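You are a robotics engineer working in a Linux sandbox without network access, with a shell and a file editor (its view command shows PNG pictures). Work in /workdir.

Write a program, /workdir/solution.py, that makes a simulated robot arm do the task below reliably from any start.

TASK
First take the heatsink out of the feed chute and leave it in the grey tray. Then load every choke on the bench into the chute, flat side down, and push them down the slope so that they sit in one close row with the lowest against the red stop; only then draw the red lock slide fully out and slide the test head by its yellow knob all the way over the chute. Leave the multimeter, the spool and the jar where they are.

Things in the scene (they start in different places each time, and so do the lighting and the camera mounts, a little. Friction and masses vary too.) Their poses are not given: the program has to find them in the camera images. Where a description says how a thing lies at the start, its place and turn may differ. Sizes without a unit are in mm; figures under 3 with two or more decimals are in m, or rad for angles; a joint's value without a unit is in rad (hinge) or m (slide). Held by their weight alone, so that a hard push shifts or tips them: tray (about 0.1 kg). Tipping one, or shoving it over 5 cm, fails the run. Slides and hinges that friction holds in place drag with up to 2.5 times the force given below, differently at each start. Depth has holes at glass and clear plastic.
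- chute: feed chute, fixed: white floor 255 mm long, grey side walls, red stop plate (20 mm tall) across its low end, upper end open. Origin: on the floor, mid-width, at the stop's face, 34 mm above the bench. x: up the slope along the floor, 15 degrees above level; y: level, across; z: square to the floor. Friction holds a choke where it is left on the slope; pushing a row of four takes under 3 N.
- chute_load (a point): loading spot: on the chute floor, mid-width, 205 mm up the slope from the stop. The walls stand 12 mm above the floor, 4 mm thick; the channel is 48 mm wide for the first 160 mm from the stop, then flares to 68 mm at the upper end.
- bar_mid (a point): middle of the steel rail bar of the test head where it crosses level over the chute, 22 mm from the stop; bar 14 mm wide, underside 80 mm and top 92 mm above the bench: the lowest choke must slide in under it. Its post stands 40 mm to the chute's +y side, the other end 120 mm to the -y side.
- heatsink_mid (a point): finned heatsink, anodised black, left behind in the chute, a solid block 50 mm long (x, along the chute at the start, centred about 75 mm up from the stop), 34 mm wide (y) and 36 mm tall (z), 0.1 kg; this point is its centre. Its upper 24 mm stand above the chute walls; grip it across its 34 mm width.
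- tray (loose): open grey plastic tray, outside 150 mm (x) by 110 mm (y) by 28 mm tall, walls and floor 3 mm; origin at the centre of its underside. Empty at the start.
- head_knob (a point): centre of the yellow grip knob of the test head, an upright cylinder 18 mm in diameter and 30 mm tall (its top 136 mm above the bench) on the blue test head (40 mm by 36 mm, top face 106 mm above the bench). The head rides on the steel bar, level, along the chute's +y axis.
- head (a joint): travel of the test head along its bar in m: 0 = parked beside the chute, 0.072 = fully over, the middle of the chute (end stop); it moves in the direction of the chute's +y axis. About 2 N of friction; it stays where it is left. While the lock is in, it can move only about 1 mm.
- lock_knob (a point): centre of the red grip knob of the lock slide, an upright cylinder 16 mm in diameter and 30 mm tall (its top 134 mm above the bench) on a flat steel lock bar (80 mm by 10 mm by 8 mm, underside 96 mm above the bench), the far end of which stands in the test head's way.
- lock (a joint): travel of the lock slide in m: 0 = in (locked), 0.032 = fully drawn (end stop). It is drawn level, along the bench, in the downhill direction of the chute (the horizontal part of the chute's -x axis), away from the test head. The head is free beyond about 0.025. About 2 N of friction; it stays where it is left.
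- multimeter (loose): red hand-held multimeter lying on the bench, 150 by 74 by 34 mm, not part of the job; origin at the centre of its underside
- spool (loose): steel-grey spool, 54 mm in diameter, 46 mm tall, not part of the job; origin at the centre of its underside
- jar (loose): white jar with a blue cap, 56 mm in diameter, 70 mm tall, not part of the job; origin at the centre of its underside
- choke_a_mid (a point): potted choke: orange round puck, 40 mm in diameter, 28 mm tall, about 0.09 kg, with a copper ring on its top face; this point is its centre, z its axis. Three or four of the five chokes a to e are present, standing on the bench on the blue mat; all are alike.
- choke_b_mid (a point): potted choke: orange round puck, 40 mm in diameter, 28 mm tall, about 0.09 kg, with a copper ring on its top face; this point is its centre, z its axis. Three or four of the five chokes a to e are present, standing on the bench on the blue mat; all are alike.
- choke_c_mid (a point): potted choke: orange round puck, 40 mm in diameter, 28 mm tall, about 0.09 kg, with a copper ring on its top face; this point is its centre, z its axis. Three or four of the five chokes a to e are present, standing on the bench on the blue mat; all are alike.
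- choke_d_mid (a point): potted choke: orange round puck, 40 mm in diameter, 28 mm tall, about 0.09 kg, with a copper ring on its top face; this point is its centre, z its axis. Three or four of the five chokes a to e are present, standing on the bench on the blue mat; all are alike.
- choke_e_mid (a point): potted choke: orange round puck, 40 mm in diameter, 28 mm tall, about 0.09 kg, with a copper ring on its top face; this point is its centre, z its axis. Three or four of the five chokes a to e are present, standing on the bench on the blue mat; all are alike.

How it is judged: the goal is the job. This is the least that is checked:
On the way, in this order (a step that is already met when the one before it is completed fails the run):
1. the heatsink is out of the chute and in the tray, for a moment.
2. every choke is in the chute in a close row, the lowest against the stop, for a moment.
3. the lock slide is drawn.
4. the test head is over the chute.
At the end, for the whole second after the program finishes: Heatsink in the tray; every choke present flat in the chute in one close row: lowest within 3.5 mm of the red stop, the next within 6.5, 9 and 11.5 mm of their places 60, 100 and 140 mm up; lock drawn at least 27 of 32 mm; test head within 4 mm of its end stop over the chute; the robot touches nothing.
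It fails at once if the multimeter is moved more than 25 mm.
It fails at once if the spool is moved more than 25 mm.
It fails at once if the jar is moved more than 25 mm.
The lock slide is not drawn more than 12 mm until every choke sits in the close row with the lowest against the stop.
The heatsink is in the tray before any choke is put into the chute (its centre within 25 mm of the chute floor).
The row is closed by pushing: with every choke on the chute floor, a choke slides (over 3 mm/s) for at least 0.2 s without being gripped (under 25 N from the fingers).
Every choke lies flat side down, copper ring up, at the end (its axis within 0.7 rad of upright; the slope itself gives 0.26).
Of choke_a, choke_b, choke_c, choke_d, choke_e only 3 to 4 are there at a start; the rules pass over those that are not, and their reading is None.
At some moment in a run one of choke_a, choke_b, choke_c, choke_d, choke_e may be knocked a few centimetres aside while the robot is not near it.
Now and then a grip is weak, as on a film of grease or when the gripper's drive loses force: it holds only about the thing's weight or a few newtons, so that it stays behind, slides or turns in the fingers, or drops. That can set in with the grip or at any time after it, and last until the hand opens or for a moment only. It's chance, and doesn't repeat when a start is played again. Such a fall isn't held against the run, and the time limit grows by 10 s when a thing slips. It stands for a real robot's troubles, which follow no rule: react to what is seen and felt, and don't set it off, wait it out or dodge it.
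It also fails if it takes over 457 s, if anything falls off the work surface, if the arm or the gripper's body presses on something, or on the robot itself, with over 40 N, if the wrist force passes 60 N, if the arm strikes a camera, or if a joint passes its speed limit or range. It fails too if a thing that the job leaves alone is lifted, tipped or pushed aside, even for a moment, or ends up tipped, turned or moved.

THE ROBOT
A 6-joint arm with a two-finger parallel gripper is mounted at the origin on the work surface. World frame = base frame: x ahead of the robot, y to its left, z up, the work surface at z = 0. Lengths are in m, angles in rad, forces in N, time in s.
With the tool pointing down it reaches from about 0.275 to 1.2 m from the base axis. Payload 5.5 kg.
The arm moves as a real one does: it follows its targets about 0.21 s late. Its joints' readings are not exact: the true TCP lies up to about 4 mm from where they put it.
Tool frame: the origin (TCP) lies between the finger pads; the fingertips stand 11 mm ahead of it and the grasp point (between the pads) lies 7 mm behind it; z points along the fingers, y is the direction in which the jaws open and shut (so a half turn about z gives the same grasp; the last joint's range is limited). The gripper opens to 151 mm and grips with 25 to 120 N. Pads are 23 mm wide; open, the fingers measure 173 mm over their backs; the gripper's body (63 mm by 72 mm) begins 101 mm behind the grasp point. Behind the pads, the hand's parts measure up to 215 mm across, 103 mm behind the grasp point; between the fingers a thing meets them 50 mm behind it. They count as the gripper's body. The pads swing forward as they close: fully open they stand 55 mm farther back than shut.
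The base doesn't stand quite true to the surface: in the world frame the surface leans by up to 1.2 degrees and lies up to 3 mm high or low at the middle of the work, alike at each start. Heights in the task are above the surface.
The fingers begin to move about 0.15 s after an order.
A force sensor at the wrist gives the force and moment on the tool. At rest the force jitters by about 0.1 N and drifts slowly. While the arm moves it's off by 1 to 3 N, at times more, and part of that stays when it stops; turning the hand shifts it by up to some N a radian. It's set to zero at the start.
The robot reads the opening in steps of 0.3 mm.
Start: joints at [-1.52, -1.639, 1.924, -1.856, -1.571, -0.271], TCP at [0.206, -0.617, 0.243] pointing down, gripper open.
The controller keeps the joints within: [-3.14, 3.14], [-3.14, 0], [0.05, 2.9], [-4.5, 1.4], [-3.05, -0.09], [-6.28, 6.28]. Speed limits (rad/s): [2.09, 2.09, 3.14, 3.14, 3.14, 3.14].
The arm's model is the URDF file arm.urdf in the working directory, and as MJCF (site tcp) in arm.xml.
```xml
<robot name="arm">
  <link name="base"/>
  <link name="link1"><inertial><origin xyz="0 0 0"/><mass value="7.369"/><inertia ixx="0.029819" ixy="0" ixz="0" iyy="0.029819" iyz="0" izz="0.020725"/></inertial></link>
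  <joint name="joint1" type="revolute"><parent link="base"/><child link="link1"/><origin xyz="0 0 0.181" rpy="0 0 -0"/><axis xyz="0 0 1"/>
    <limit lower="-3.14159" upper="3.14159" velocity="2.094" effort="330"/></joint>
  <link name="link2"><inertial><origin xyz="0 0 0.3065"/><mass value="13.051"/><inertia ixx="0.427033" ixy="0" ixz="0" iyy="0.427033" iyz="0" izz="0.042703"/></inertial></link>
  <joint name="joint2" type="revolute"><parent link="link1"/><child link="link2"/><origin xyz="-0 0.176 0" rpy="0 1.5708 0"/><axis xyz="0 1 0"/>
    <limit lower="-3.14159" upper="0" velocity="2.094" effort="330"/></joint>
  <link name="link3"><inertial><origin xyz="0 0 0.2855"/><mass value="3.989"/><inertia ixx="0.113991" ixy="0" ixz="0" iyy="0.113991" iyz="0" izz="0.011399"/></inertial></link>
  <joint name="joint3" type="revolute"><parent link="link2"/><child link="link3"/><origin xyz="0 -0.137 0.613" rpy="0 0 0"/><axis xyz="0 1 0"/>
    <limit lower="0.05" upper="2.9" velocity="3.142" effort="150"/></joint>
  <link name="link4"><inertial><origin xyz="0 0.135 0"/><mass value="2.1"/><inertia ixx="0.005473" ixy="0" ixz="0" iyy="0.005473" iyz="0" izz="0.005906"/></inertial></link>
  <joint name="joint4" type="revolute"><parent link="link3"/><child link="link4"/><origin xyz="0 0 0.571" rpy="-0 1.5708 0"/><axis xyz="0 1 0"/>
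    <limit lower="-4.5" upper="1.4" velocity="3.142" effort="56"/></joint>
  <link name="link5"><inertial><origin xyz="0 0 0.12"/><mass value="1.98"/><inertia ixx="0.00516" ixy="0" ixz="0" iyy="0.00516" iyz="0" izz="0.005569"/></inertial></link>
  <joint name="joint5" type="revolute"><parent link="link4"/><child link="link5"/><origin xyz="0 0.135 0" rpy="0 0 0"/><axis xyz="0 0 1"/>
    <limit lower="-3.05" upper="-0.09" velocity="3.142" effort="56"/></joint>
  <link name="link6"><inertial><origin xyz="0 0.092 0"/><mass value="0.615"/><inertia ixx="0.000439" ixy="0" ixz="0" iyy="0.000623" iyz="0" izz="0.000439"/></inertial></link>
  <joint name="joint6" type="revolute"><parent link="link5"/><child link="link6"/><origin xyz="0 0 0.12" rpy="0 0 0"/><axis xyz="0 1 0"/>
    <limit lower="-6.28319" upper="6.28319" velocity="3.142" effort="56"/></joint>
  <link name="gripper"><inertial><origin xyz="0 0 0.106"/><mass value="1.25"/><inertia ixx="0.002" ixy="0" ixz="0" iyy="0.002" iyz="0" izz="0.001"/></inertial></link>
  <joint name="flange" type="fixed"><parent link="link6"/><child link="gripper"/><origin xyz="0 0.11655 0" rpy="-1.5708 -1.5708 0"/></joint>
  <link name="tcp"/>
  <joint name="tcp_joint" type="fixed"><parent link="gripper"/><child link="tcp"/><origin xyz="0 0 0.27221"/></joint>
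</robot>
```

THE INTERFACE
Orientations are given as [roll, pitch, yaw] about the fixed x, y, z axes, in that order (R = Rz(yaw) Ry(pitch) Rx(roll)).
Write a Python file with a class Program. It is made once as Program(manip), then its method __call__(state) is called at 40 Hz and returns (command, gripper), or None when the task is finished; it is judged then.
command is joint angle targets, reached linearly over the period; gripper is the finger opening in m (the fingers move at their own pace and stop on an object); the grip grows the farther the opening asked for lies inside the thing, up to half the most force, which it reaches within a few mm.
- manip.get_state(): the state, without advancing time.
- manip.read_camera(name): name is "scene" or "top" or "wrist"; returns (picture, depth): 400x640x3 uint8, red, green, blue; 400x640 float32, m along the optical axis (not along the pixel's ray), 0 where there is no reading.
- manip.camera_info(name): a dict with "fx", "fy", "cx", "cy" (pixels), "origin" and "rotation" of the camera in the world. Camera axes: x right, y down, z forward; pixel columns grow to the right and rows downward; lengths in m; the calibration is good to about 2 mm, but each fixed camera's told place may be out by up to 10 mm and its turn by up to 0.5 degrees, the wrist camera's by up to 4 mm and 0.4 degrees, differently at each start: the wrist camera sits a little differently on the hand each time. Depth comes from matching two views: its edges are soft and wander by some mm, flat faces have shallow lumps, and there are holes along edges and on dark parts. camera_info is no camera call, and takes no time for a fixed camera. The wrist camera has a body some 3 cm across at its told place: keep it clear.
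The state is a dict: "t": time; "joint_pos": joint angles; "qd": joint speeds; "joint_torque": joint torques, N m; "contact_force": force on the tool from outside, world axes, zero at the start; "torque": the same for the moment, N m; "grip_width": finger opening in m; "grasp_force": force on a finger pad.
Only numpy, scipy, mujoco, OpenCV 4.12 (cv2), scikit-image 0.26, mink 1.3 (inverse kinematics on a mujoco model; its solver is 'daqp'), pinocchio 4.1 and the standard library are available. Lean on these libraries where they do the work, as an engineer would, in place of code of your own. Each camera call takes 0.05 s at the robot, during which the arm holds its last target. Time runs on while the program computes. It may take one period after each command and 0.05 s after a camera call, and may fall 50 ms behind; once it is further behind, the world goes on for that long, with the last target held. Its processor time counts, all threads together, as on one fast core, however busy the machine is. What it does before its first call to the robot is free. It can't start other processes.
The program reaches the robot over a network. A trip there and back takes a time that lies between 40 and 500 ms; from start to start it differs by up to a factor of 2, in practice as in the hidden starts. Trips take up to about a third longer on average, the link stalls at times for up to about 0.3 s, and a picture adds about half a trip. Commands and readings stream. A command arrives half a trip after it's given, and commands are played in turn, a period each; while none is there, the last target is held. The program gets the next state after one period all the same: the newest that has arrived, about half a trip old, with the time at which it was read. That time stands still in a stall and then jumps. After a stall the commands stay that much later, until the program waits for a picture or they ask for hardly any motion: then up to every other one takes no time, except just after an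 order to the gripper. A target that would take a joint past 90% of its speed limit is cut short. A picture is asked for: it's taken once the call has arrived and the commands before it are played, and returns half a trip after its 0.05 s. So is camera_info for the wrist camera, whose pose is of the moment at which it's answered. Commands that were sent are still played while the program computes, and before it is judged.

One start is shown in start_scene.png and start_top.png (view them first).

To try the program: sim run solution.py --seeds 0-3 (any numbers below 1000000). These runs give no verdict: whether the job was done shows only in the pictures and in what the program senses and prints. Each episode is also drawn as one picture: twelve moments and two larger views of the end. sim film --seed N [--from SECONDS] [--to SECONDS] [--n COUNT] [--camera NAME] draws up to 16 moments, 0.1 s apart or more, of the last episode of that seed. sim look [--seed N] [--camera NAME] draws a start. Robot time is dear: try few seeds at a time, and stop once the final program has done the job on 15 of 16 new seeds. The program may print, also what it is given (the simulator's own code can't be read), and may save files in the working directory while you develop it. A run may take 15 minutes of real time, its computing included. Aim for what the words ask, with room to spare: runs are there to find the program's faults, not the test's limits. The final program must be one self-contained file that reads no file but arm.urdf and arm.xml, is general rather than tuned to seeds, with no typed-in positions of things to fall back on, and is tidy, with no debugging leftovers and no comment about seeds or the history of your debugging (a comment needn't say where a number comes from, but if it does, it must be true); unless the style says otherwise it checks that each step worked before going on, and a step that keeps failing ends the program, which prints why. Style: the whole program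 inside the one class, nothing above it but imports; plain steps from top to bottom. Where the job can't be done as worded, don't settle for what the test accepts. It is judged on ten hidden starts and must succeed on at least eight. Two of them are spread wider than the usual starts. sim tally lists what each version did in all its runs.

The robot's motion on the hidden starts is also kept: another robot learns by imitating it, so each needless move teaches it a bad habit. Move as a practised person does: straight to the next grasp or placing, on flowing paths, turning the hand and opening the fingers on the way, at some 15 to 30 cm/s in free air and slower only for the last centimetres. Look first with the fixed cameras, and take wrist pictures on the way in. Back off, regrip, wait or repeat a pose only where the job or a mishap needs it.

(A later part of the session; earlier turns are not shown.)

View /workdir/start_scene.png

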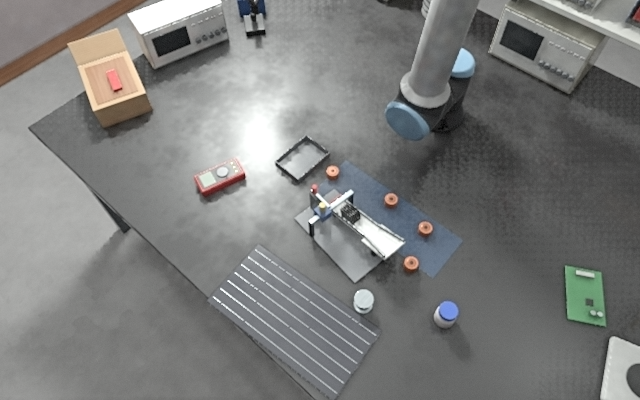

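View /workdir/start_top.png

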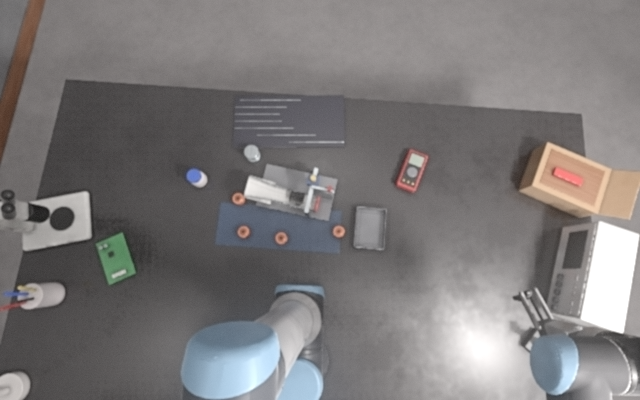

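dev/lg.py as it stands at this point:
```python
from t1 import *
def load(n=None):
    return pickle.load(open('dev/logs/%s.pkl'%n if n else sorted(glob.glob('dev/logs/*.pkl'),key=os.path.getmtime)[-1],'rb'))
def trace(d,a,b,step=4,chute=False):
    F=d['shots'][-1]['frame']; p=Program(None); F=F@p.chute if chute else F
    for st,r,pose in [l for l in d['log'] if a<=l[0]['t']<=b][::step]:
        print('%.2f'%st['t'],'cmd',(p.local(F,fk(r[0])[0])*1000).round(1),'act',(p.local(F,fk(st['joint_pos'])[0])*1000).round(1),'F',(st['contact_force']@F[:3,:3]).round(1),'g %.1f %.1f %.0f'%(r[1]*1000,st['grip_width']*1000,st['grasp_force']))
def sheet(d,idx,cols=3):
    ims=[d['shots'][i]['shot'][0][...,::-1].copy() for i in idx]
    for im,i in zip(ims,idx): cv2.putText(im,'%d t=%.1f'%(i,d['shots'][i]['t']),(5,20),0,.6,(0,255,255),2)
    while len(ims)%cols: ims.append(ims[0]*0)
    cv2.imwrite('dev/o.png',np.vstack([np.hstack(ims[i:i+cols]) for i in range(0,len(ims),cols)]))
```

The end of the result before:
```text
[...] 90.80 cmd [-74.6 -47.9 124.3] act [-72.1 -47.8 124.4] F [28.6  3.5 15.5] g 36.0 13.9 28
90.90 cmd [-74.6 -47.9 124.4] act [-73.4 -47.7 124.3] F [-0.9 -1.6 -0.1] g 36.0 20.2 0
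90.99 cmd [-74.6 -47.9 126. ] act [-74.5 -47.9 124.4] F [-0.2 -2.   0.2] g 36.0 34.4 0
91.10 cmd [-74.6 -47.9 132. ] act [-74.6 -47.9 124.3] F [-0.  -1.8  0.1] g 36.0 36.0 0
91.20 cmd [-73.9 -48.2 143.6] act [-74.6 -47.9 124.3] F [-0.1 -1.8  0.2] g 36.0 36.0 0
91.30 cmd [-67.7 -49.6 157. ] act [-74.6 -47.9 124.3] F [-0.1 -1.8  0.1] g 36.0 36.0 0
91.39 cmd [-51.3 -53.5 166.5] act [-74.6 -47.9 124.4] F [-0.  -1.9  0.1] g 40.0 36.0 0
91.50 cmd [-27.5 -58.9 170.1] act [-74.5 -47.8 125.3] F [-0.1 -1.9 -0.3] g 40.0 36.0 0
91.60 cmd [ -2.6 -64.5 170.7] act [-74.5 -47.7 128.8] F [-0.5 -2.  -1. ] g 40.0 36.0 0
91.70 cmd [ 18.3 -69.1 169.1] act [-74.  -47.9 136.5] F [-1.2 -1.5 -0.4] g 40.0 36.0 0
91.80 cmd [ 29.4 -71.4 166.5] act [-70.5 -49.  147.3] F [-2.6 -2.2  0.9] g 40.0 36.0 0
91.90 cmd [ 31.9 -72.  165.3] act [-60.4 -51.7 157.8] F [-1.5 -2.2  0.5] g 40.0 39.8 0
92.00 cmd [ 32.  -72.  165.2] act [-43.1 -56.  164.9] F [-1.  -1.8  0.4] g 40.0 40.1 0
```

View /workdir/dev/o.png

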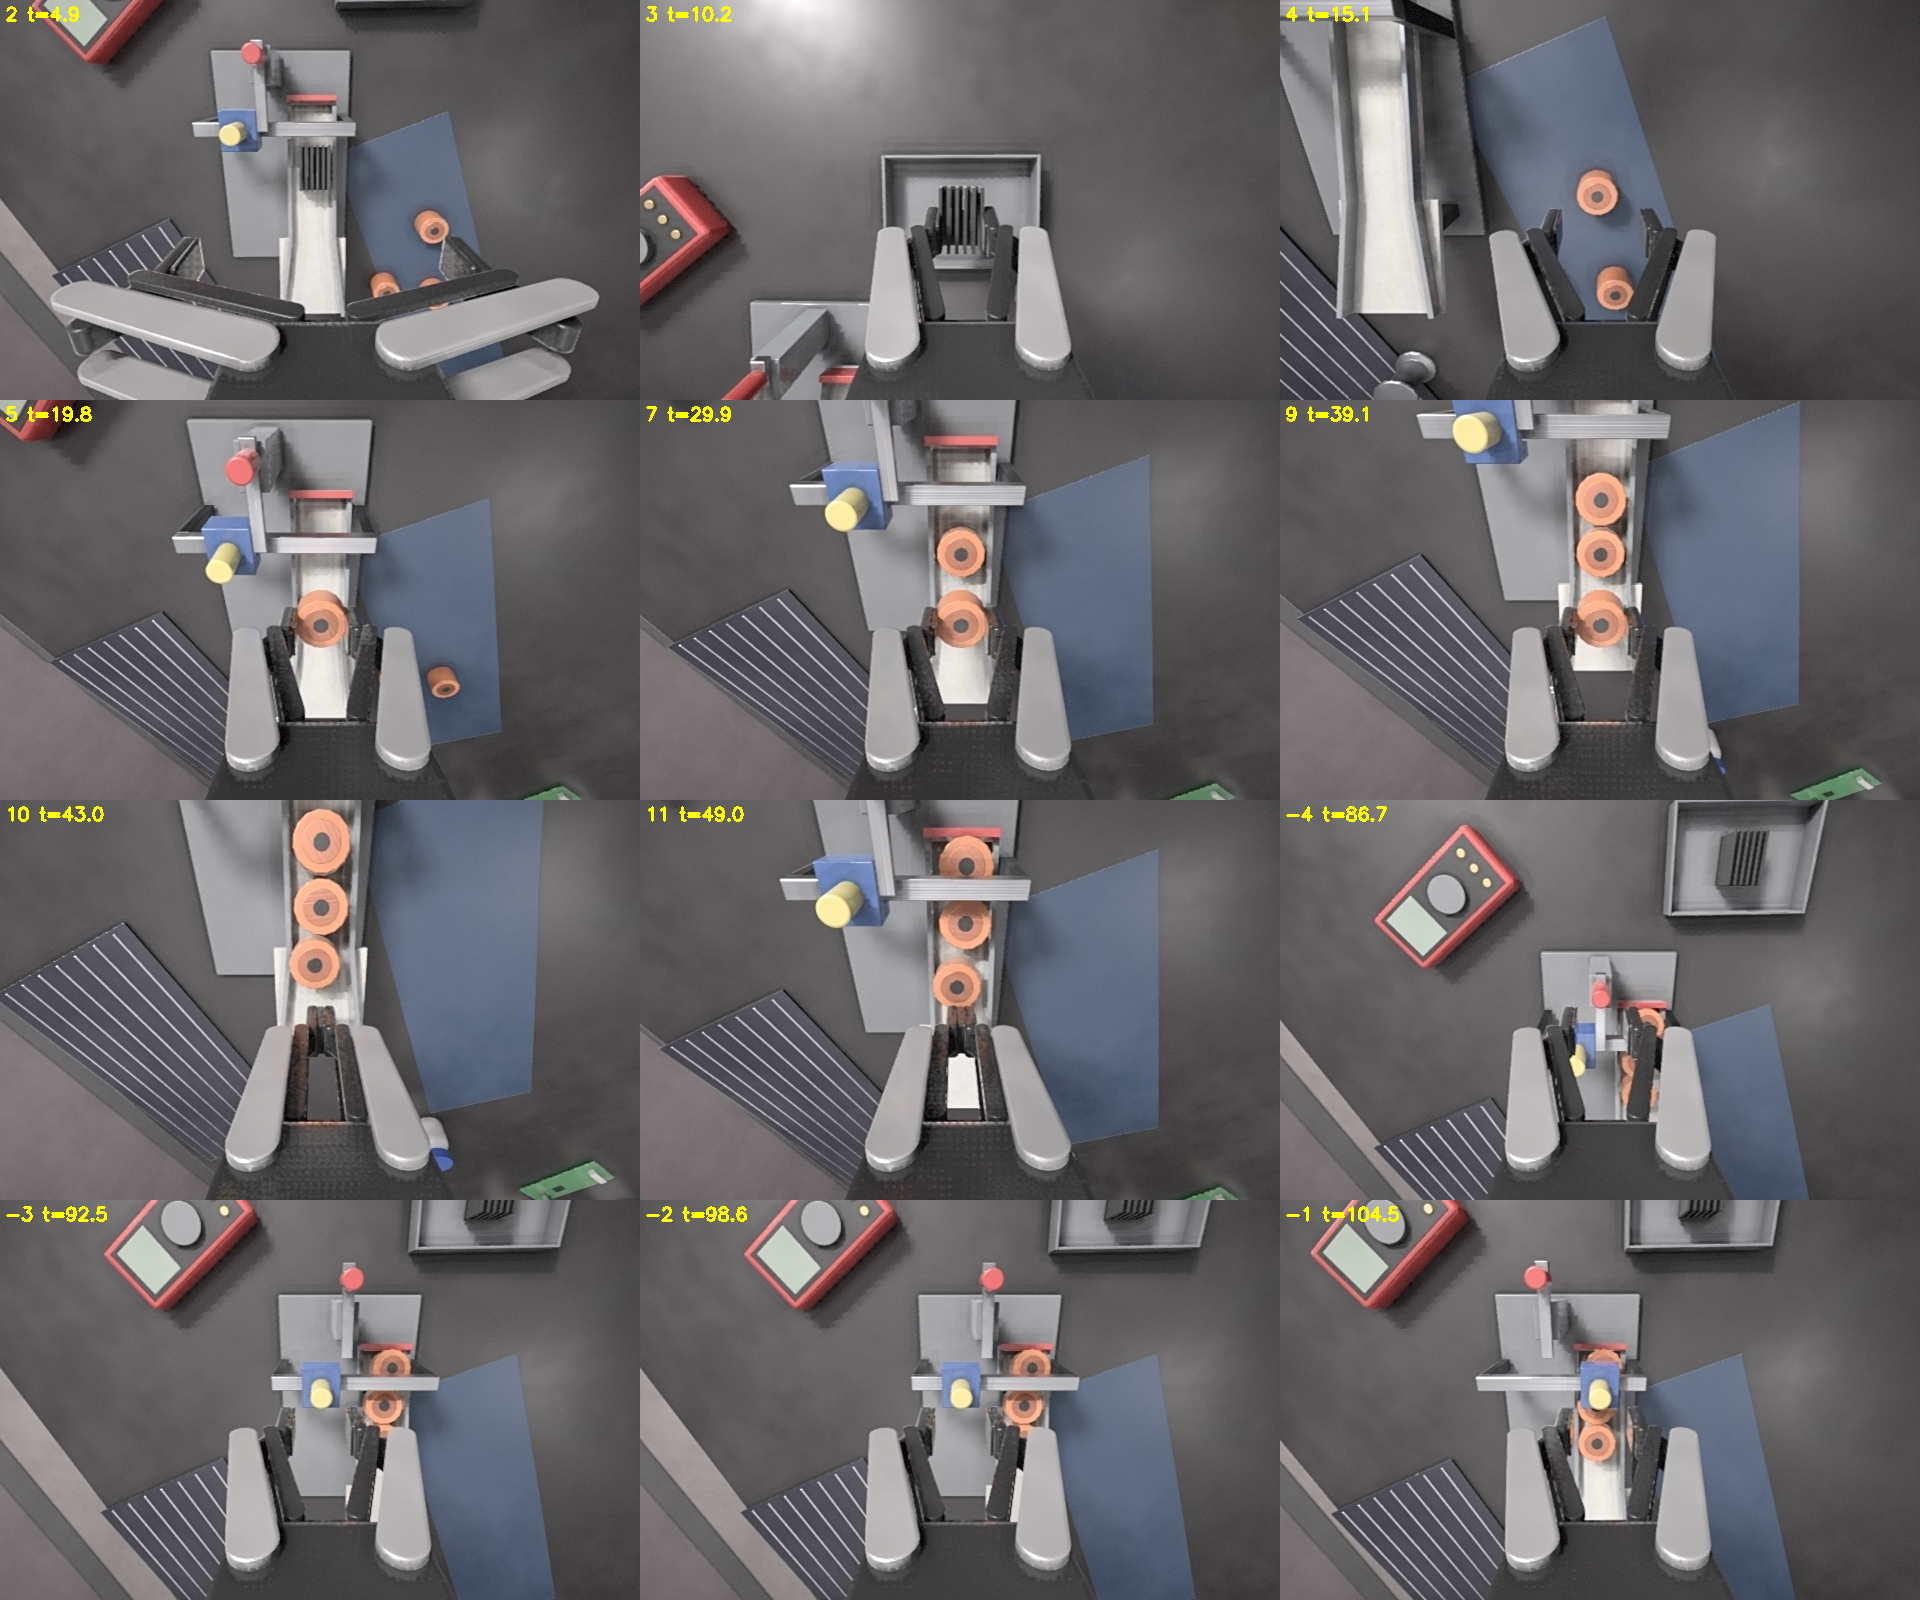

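```bash
cd /workdir; sim film --seed 0 --from 47.9 --to 49.0 --n 12 --camera wrist; cd dev; python -c "
from lg import *
d=load(); F=np.array([np.r_[l[0]['t'],l[0]['contact_force']] for l in d['log']]); n=np.linalg.norm(F[:,1:]-F[200,1:],axis=1)
last=-9
for i in range(len(n)):
    if n[i]>10 and n[i]==n[max(0,i-30):i+30].max(): print(F[i],n[i])
trace(d,101,104,4)"
```

```text
picture: /workdir/pics/part_0_0.png
[ 7.8417 -5.1229  2.8657 30.8544] 31.859376989759156
[ 17.775  -20.4076   4.9301  43.0348] 48.773514576533955
[ 27.6083 -16.1781  -1.6094  41.4997] 45.27341704328089
[ 36.9917 -16.0592   0.1699  32.0875] 36.75993233589748
[48.3     3.422  13.6321  9.7132] 17.35121447093102
[55.5167  8.6548 11.8497  5.3496] 15.234592736021098
[62.5     8.0539 11.7222  5.6584] 14.981034395121188
[68.9167  5.7905 13.0337  7.923 ] 16.31301661850994
[76.1833  7.1058 12.9341  6.4913] 15.967205088292447
[83.5583  7.6103 13.317   6.9175] 16.640140724856774
[89.     -1.8886  1.581  12.3742] 13.139585359711539
[90.85    7.0136 28.0683 15.3102] 32.9578054292093
[96.9167  8.1388 33.6614 18.5099] 39.496553690568106
101.02 cmd [ 23.  -71.7 126.6] act [ 22.9 -71.8 126.9] F [0.4 1.1 6.3] g 15.0 15.8 27
101.11 cmd [ 23.  -70.8 126.6] act [ 22.9 -71.8 126.9] F [0.3 0.8 6.1] g 15.0 15.8 27
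101.22 cmd [ 23.  -67.3 126.6] act [ 22.9 -71.8 126.9] F [0.4 0.7 6.1] g 15.0 15.8 27
101.32 cmd [ 22.9 -61.2 126.7] act [ 22.9 -71.8 126.9] F [0.4 0.7 6. ] g 15.0 15.8 27
101.42 cmd [ 22.9 -54.2 126.7] act [ 22.9 -71.8 126.9] F [0.4 0.8 6. ] g 15.0 15.8 27
101.52 cmd [ 22.9 -47.2 126.7] act [ 22.9 -71.8 126.9] F [ 0.4 -0.1  5.5] g 15.0 15.8 27
101.62 cmd [ 22.9 -40.2 126.7] act [ 22.9 -71.5 127. ] F [ 0.5 -6.2  0.1] g 15.0 15.8 27
101.72 cmd [ 22.9 -33.2 126.7] act [ 22.9 -69.5 127. ] F [ 0.8 -6.6  0.1] g 15.0 15.8 27
101.81 cmd [ 22.9 -26.2 126.7] act [ 22.9 -65.8 126.9] F [ 0.5 -6.4  0.1] g 15.0 15.8 27
101.92 cmd [ 22.9 -19.2 126.7] act [ 22.9 -59.6 126.9] F [ 0.8 -6.1  0. ] g 15.0 15.8 27
102.02 cmd [ 22.9 -12.3 126.7] act [ 23.  -53.  126.9] F [ 1.5 -6.1 -0.1] g 15.0 15.8 27
102.12 cmd [ 23.   -6.3 126.6] act [ 23.  -46.2 127. ] F [ 1.  -6.  -0.9] g 15.0 15.8 27
102.22 cmd [ 23.   -2.5 126.6] act [ 23.  -39.3 126.9] F [ 1.2 -5.3 -0.4] g 15.0 15.8 27
102.32 cmd [ 23.   -0.8 126.6] act [ 23.  -32.3 126.9] F [ 1.3 -5.9 -1.1] g 15.0 15.8 27
102.42 cmd [ 23.    0.  126.6] act [ 23.  -25.3 126.9] F [ 1.4 -5.8 -1.2] g 15.0 15.8 27
102.52 cmd [ 23.    0.3 126.6] act [ 23.  -18.3 126.9] F [ 0.9 -6.  -1.3] g 15.0 15.8 27
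102.62 cmd [ 23.    0.3 126.6] act [ 23.  -11.9 126.9] F [ 0.9 -5.9 -1.4] g 15.0 15.8 27
102.72 cmd [ 23.    0.3 126.6] act [ 23.   -6.9 126.9] F [ 1.7 -5.2 -1. ] g 15.0 15.8 27
102.82 cmd [ 23.    0.3 126.6] act [ 23.   -3.6 126.9] F [ 1.2 -5.2 -0.1] g 15.0 15.8 27
102.91 cmd [ 23.    0.3 126.6] act [ 23.   -1.9 126.9] F [ 1.5 -5.6 -0. ] g 38.0 15.8 27
103.02 cmd [ 23.    0.3 126.6] act [ 23.   -0.8 126.9] F [ 1.3 -5.3 -0.3] g 38.0 15.8 27
103.12 cmd [ 23.    0.3 126.6] act [ 23.   -0.4 126.9] F [ 1.2 -5.5 -0.4] g 38.0 15.8 27
103.22 cmd [ 23.    0.3 126.6] act [ 23.   -0.2 126.9] F [ 1.2 -5.5 -0.3] g 38.0 15.8 27
103.32 cmd [ 23.    0.3 126.6] act [ 23.1  -0.1 126.9] F [ 1.3 -5.6 -0.3] g 38.0 15.8 27
103.42 cmd [ 23.    0.3 126.7] act [ 23.    0.2 126.6] F [-0.2 -1.9 -0. ] g 38.0 22.1 0
103.51 cmd [ 23.    0.3 128.3] act [ 23.    0.3 126.6] F [-0.3 -2.   0. ] g 38.0 36.7 0
103.62 cmd [ 23.    0.2 134.3] act [ 23.    0.3 126.6] F [-0.3 -1.9 -0. ] g 42.0 37.9 0
103.72 cmd [ 24.6   0.2 144.8] act [ 23.    0.3 126.6] F [-0.2 -2.  -0. ] g 42.0 37.9 0
103.82 cmd [ 28.6   0.2 155. ] act [ 23.    0.3 126.6] F [-0.3 -2.  -0. ] g 42.0 37.9 0
103.92 cmd [ 32.1   0.3 160.2] act [ 23.    0.3 126.7] F [-0.2 -2.1 -0.1] g 42.0 37.9 0
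```

View /workdir/pics/part_0_0.png

```bash
cd /workdir/dev; python -c "
from lg import *
d=load(); trace(d,17.0,18.7,2); print(); trace(d,21.3,23.4,3,True)"
```

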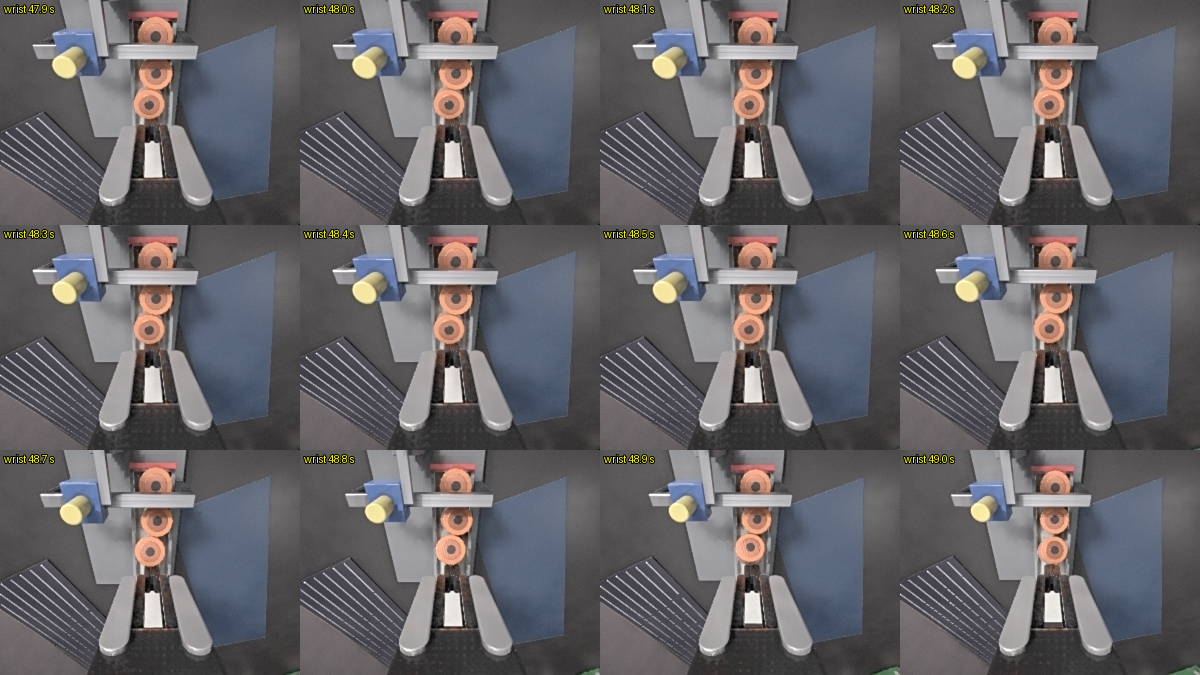

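```text
17.02 cmd [168.2 168.9  23.2] act [168.2 168.8  35. ] F [-0.2 -1.7  0.5] g 60.0 60.0 0
17.07 cmd [168.2 168.9  23.2] act [168.2 168.8  32.1] F [-0.3 -2.3  0.3] g 60.0 60.0 0
17.12 cmd [168.2 168.9  23.2] act [168.2 168.9  29.7] F [-0.2 -1.7  0.4] g 32.0 60.0 0
17.18 cmd [168.2 168.9  23.2] act [168.2 168.9  27.7] F [-0.2 -1.8 -0.1] g 32.0 60.0 0
17.23 cmd [168.2 168.9  23.2] act [168.2 168.9  26.2] F [-0.4 -2.1 -0.3] g 32.0 60.0 0
17.27 cmd [168.2 168.9  23.2] act [168.2 168.9  25.3] F [-0.5 -2.  -0.1] g 32.0 60.0 0
17.32 cmd [168.2 168.9  23.2] act [168.2 168.9  24.5] F [-0.3 -1.9 -0.1] g 32.0 60.0 0
17.37 cmd [168.2 168.9  23.2] act [168.2 168.9  24. ] F [-0.4 -2.  -0.2] g 32.0 60.0 0
17.42 cmd [168.2 168.9  23.2] act [168.2 168.9  23.7] F [-0.5 -2.  -0.2] g 32.0 60.0 0
17.48 cmd [168.2 168.9  23.2] act [168.2 168.9  23.5] F [-0.5 -2.  -0.1] g 32.0 60.0 0
17.52 cmd [168.2 168.9  23.2] act [168.2 168.9  23.3] F [-0.6 -1.9 -0.1] g 32.0 60.0 0
17.57 cmd [168.2 168.9  23.2] act [168.2 168.9  23.3] F [-0.7 -1.9 -0.2] g 32.0 60.0 0
17.62 cmd [168.2 168.9  23.2] act [168.2 168.9  23.2] F [-0.6 -1.9 -0.3] g 32.0 58.5 0
17.68 cmd [168.2 168.9  23.2] act [168.2 168.9  23.2] F [-0.7 -1.9 -0.4] g 32.0 50.9 0
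17.72 cmd [168.2 168.9  23.2] act [168.2 168.9  23.2] F [-0.5 -1.7 -0.3] g 32.0 44.2 0
17.77 cmd [168.2 168.9  23.2] act [168.2 168.6  23.5] F [-3.1 20.9 43. ] g 32.0 36.7 57
17.82 cmd [168.2 168.9  23.4] act [168.2 168.7  23.7] F [-2.1 13.5 28.9] g 32.0 36.7 58
17.87 cmd [168.2 168.8  24.1] act [168.2 168.7  23.7] F [-2.2 13.2 28.1] g 32.0 36.7 58
17.93 cmd [168.2 168.8  25.8] act [168.2 168.6  23.7] F [-2.1 13.  27.9] g 32.0 36.7 58
17.98 cmd [168.1 168.6  28.8] act [168.2 168.7  23.7] F [-2.1 13.1 27.9] g 32.0 36.7 58
18.02 cmd [167.7 167.8  33.2] act [168.2 168.7  23.7] F [-2.1 12.9 28. ] g 32.0 36.7 58
18.07 cmd [166.5 165.7  38.8] act [168.2 168.7  23.7] F [-2.1 13.  27.9] g 32.0 36.7 58
18.12 cmd [164.2 161.8  45.2] act [168.2 168.7  23.7] F [-2.1 13.  27.9] g 32.0 36.7 58
18.18 cmd [160.8 156.   52.1] act [168.2 168.7  23.7] F [-2.2 12.9 27.9] g 32.0 36.7 58
18.23 cmd [156.3 148.5  59.4] act [168.2 168.7  23.7] F [-2.3 12.9 27.7] g 32.0 36.7 58
18.26 cmd [151.1 140.   66.8] act [168.2 168.7  23.7] F [-2.2 12.6 27. ] g 32.0 36.7 58
18.32 cmd [145.7 131.   74.3] act [168.2 168.7  23.8] F [-1.7  8.3 18.2] g 32.0 36.3 59
18.38 cmd [140.1 121.9  81.8] act [168.2 168.9  24. ] F [-0.2 -2.1 -1. ] g 32.0 36.0 61
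18.43 cmd [134.6 112.9  89.3] act [168.2 168.9  24.8] F [-0.2 -1.6 -1.2] g 32.0 36.0 61
18.47 cmd [129.  103.8  96.9] act [168.2 168.9  26.1] F [-0.  -1.9 -1.7] g 32.0 36.0 61
18.52 cmd [123.5  94.7 104.3] act [167.8 168.4  29.1] F [ 0.1 -1.3 -1.5] g 32.0 36.0 61
18.57 cmd [117.9  85.5 111.5] act [167.2 167.2  32.8] F [ 0.6 -0.7 -1.3] g 32.0 36.0 61
18.62 cmd [112.1  76.1 118.1] act [165.9 165.   37.4] F [ 1.5  0.  -2. ] g 32.0 36.0 61
18.68 cmd [106.2  66.4 123.9] act [163.9 161.3  42.9] F [ 1.  -1.1 -1.2] g 32.0 36.0 61

21.32 cmd [84.8  0.2 34.8] act [87.9 -0.1 69.2] F [ 0.1 -1.5  0.1] g 32.0 36.0 61
21.39 cmd [84.8  0.2 31.8] act [87.1 -0.  63.5] F [-0.1 -1.7 -0.1] g 32.0 36.0 61
21.46 cmd [84.8  0.2 29. ] act [86.4  0.1 58.5] F [-0.3 -1.6 -0.2] g 32.0 36.0 61
21.54 cmd [84.8  0.2 26.9] act [85.7  0.2 52.7] F [-0.2 -1.5  0.1] g 32.0 36.0 61
21.61 cmd [84.8  0.2 25.7] act [85.4  0.2 48.6] F [-0.  -1.8 -0.3] g 32.0 36.0 61
21.69 cmd [84.8  0.2 25.3] act [85.1  0.3 44.2] F [-0.2 -1.5  0.1] g 32.0 36.0 61
21.77 cmd [84.8  0.2 25.3] act [85.   0.3 40.7] F [ 0.5 -1.9  0.2] g 32.0 36.0 61
21.83 cmd [84.8  0.2 25.3] act [84.9  0.3 37.8] F [ 0.2 -2.2  0.2] g 32.0 36.0 61
21.92 cmd [84.8  0.2 25.3] act [84.8  0.3 34.4] F [ 0.1 -1.8  0.6] g 32.0 36.0 61
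21.98 cmd [84.8  0.2 25.3] act [84.8  0.3 31.9] F [-0.3 -1.6  0.1] g 56.0 36.0 61
22.06 cmd [84.8  0.2 25.3] act [84.8  0.3 29.4] F [-0.2 -1.9  0.1] g 56.0 36.0 61
22.14 cmd [84.8  0.2 25.3] act [84.8  0.4 27.4] F [-0.1 -2.1 -0.3] g 56.0 36.0 61
22.22 cmd [84.8  0.2 25.3] act [84.8  0.4 26.3] F [-0.2 -1.9 -0.2] g 56.0 36.0 61
22.29 cmd [84.8  0.2 25.3] act [84.8  0.4 25.8] F [-0.1 -1.8 -0.1] g 56.0 36.0 61
22.37 cmd [84.8  0.2 25.3] act [84.8  0.3 25.5] F [ 0.1 -1.8  0. ] g 56.0 36.0 61
22.44 cmd [84.8  0.2 25.3] act [84.8  0.3 25.4] F [ 0.  -1.9  0. ] g 56.0 36.0 61
22.51 cmd [84.8  0.2 25.3] act [84.8  0.3 25.3] F [ 0.  -1.7  0.5] g 56.0 39.8 1
22.59 cmd [84.8  0.2 25.8] act [84.8  0.3 25.3] F [ 0.1 -1.9  1.1] g 56.0 53.1 0
22.66 cmd [84.8  0.2 27.9] act [84.8  0.2 25.3] F [ 0.1 -1.9  0.8] g 56.0 55.9 0
22.74 cmd [84.9  0.2 33.1] act [84.8  0.2 25.3] F [ 0.1 -2.   0.8] g 56.0 55.9 0
22.82 cmd [85.8  0.3 41.6] act [84.8  0.2 25.3] F [ 0.2 -2.   0.6] g 56.0 55.9 0
22.88 cmd [89.3  2.2 51. ] act [84.8  0.2 25.3] F [ 0.1 -1.9  0.8] g 56.0 55.9 0
22.97 cmd [97.1  7.7 57.5] act [84.8  0.2 25.3] F [ 0.  -1.9  0.8] g 60.0 55.9 0
23.04 cmd [108.7  17.2  58.8] act [84.8  0.2 25.3] F [ 0.1 -1.9  0.8] g 60.0 55.9 0
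23.12 cmd [122.3  29.4  56.2] act [84.8  0.3 25.8] F [ 0.1 -1.8  0.5] g 60.0 55.9 0
23.19 cmd [136.4  42.2  52.3] act [84.8  0.4 27.3] F [-0.1 -1.2 -0.2] g 60.0 55.9 0
23.27 cmd [150.5  55.1  48.3] act [85.   0.4 30.9] F [-0.4 -1.6 -0.1] g 60.0 55.9 0
23.34 cmd [164.4  67.9  43.6] act [85.8  0.7 36.8] F [-0.4 -2.3  0.2] g 60.0 55.9 0
```

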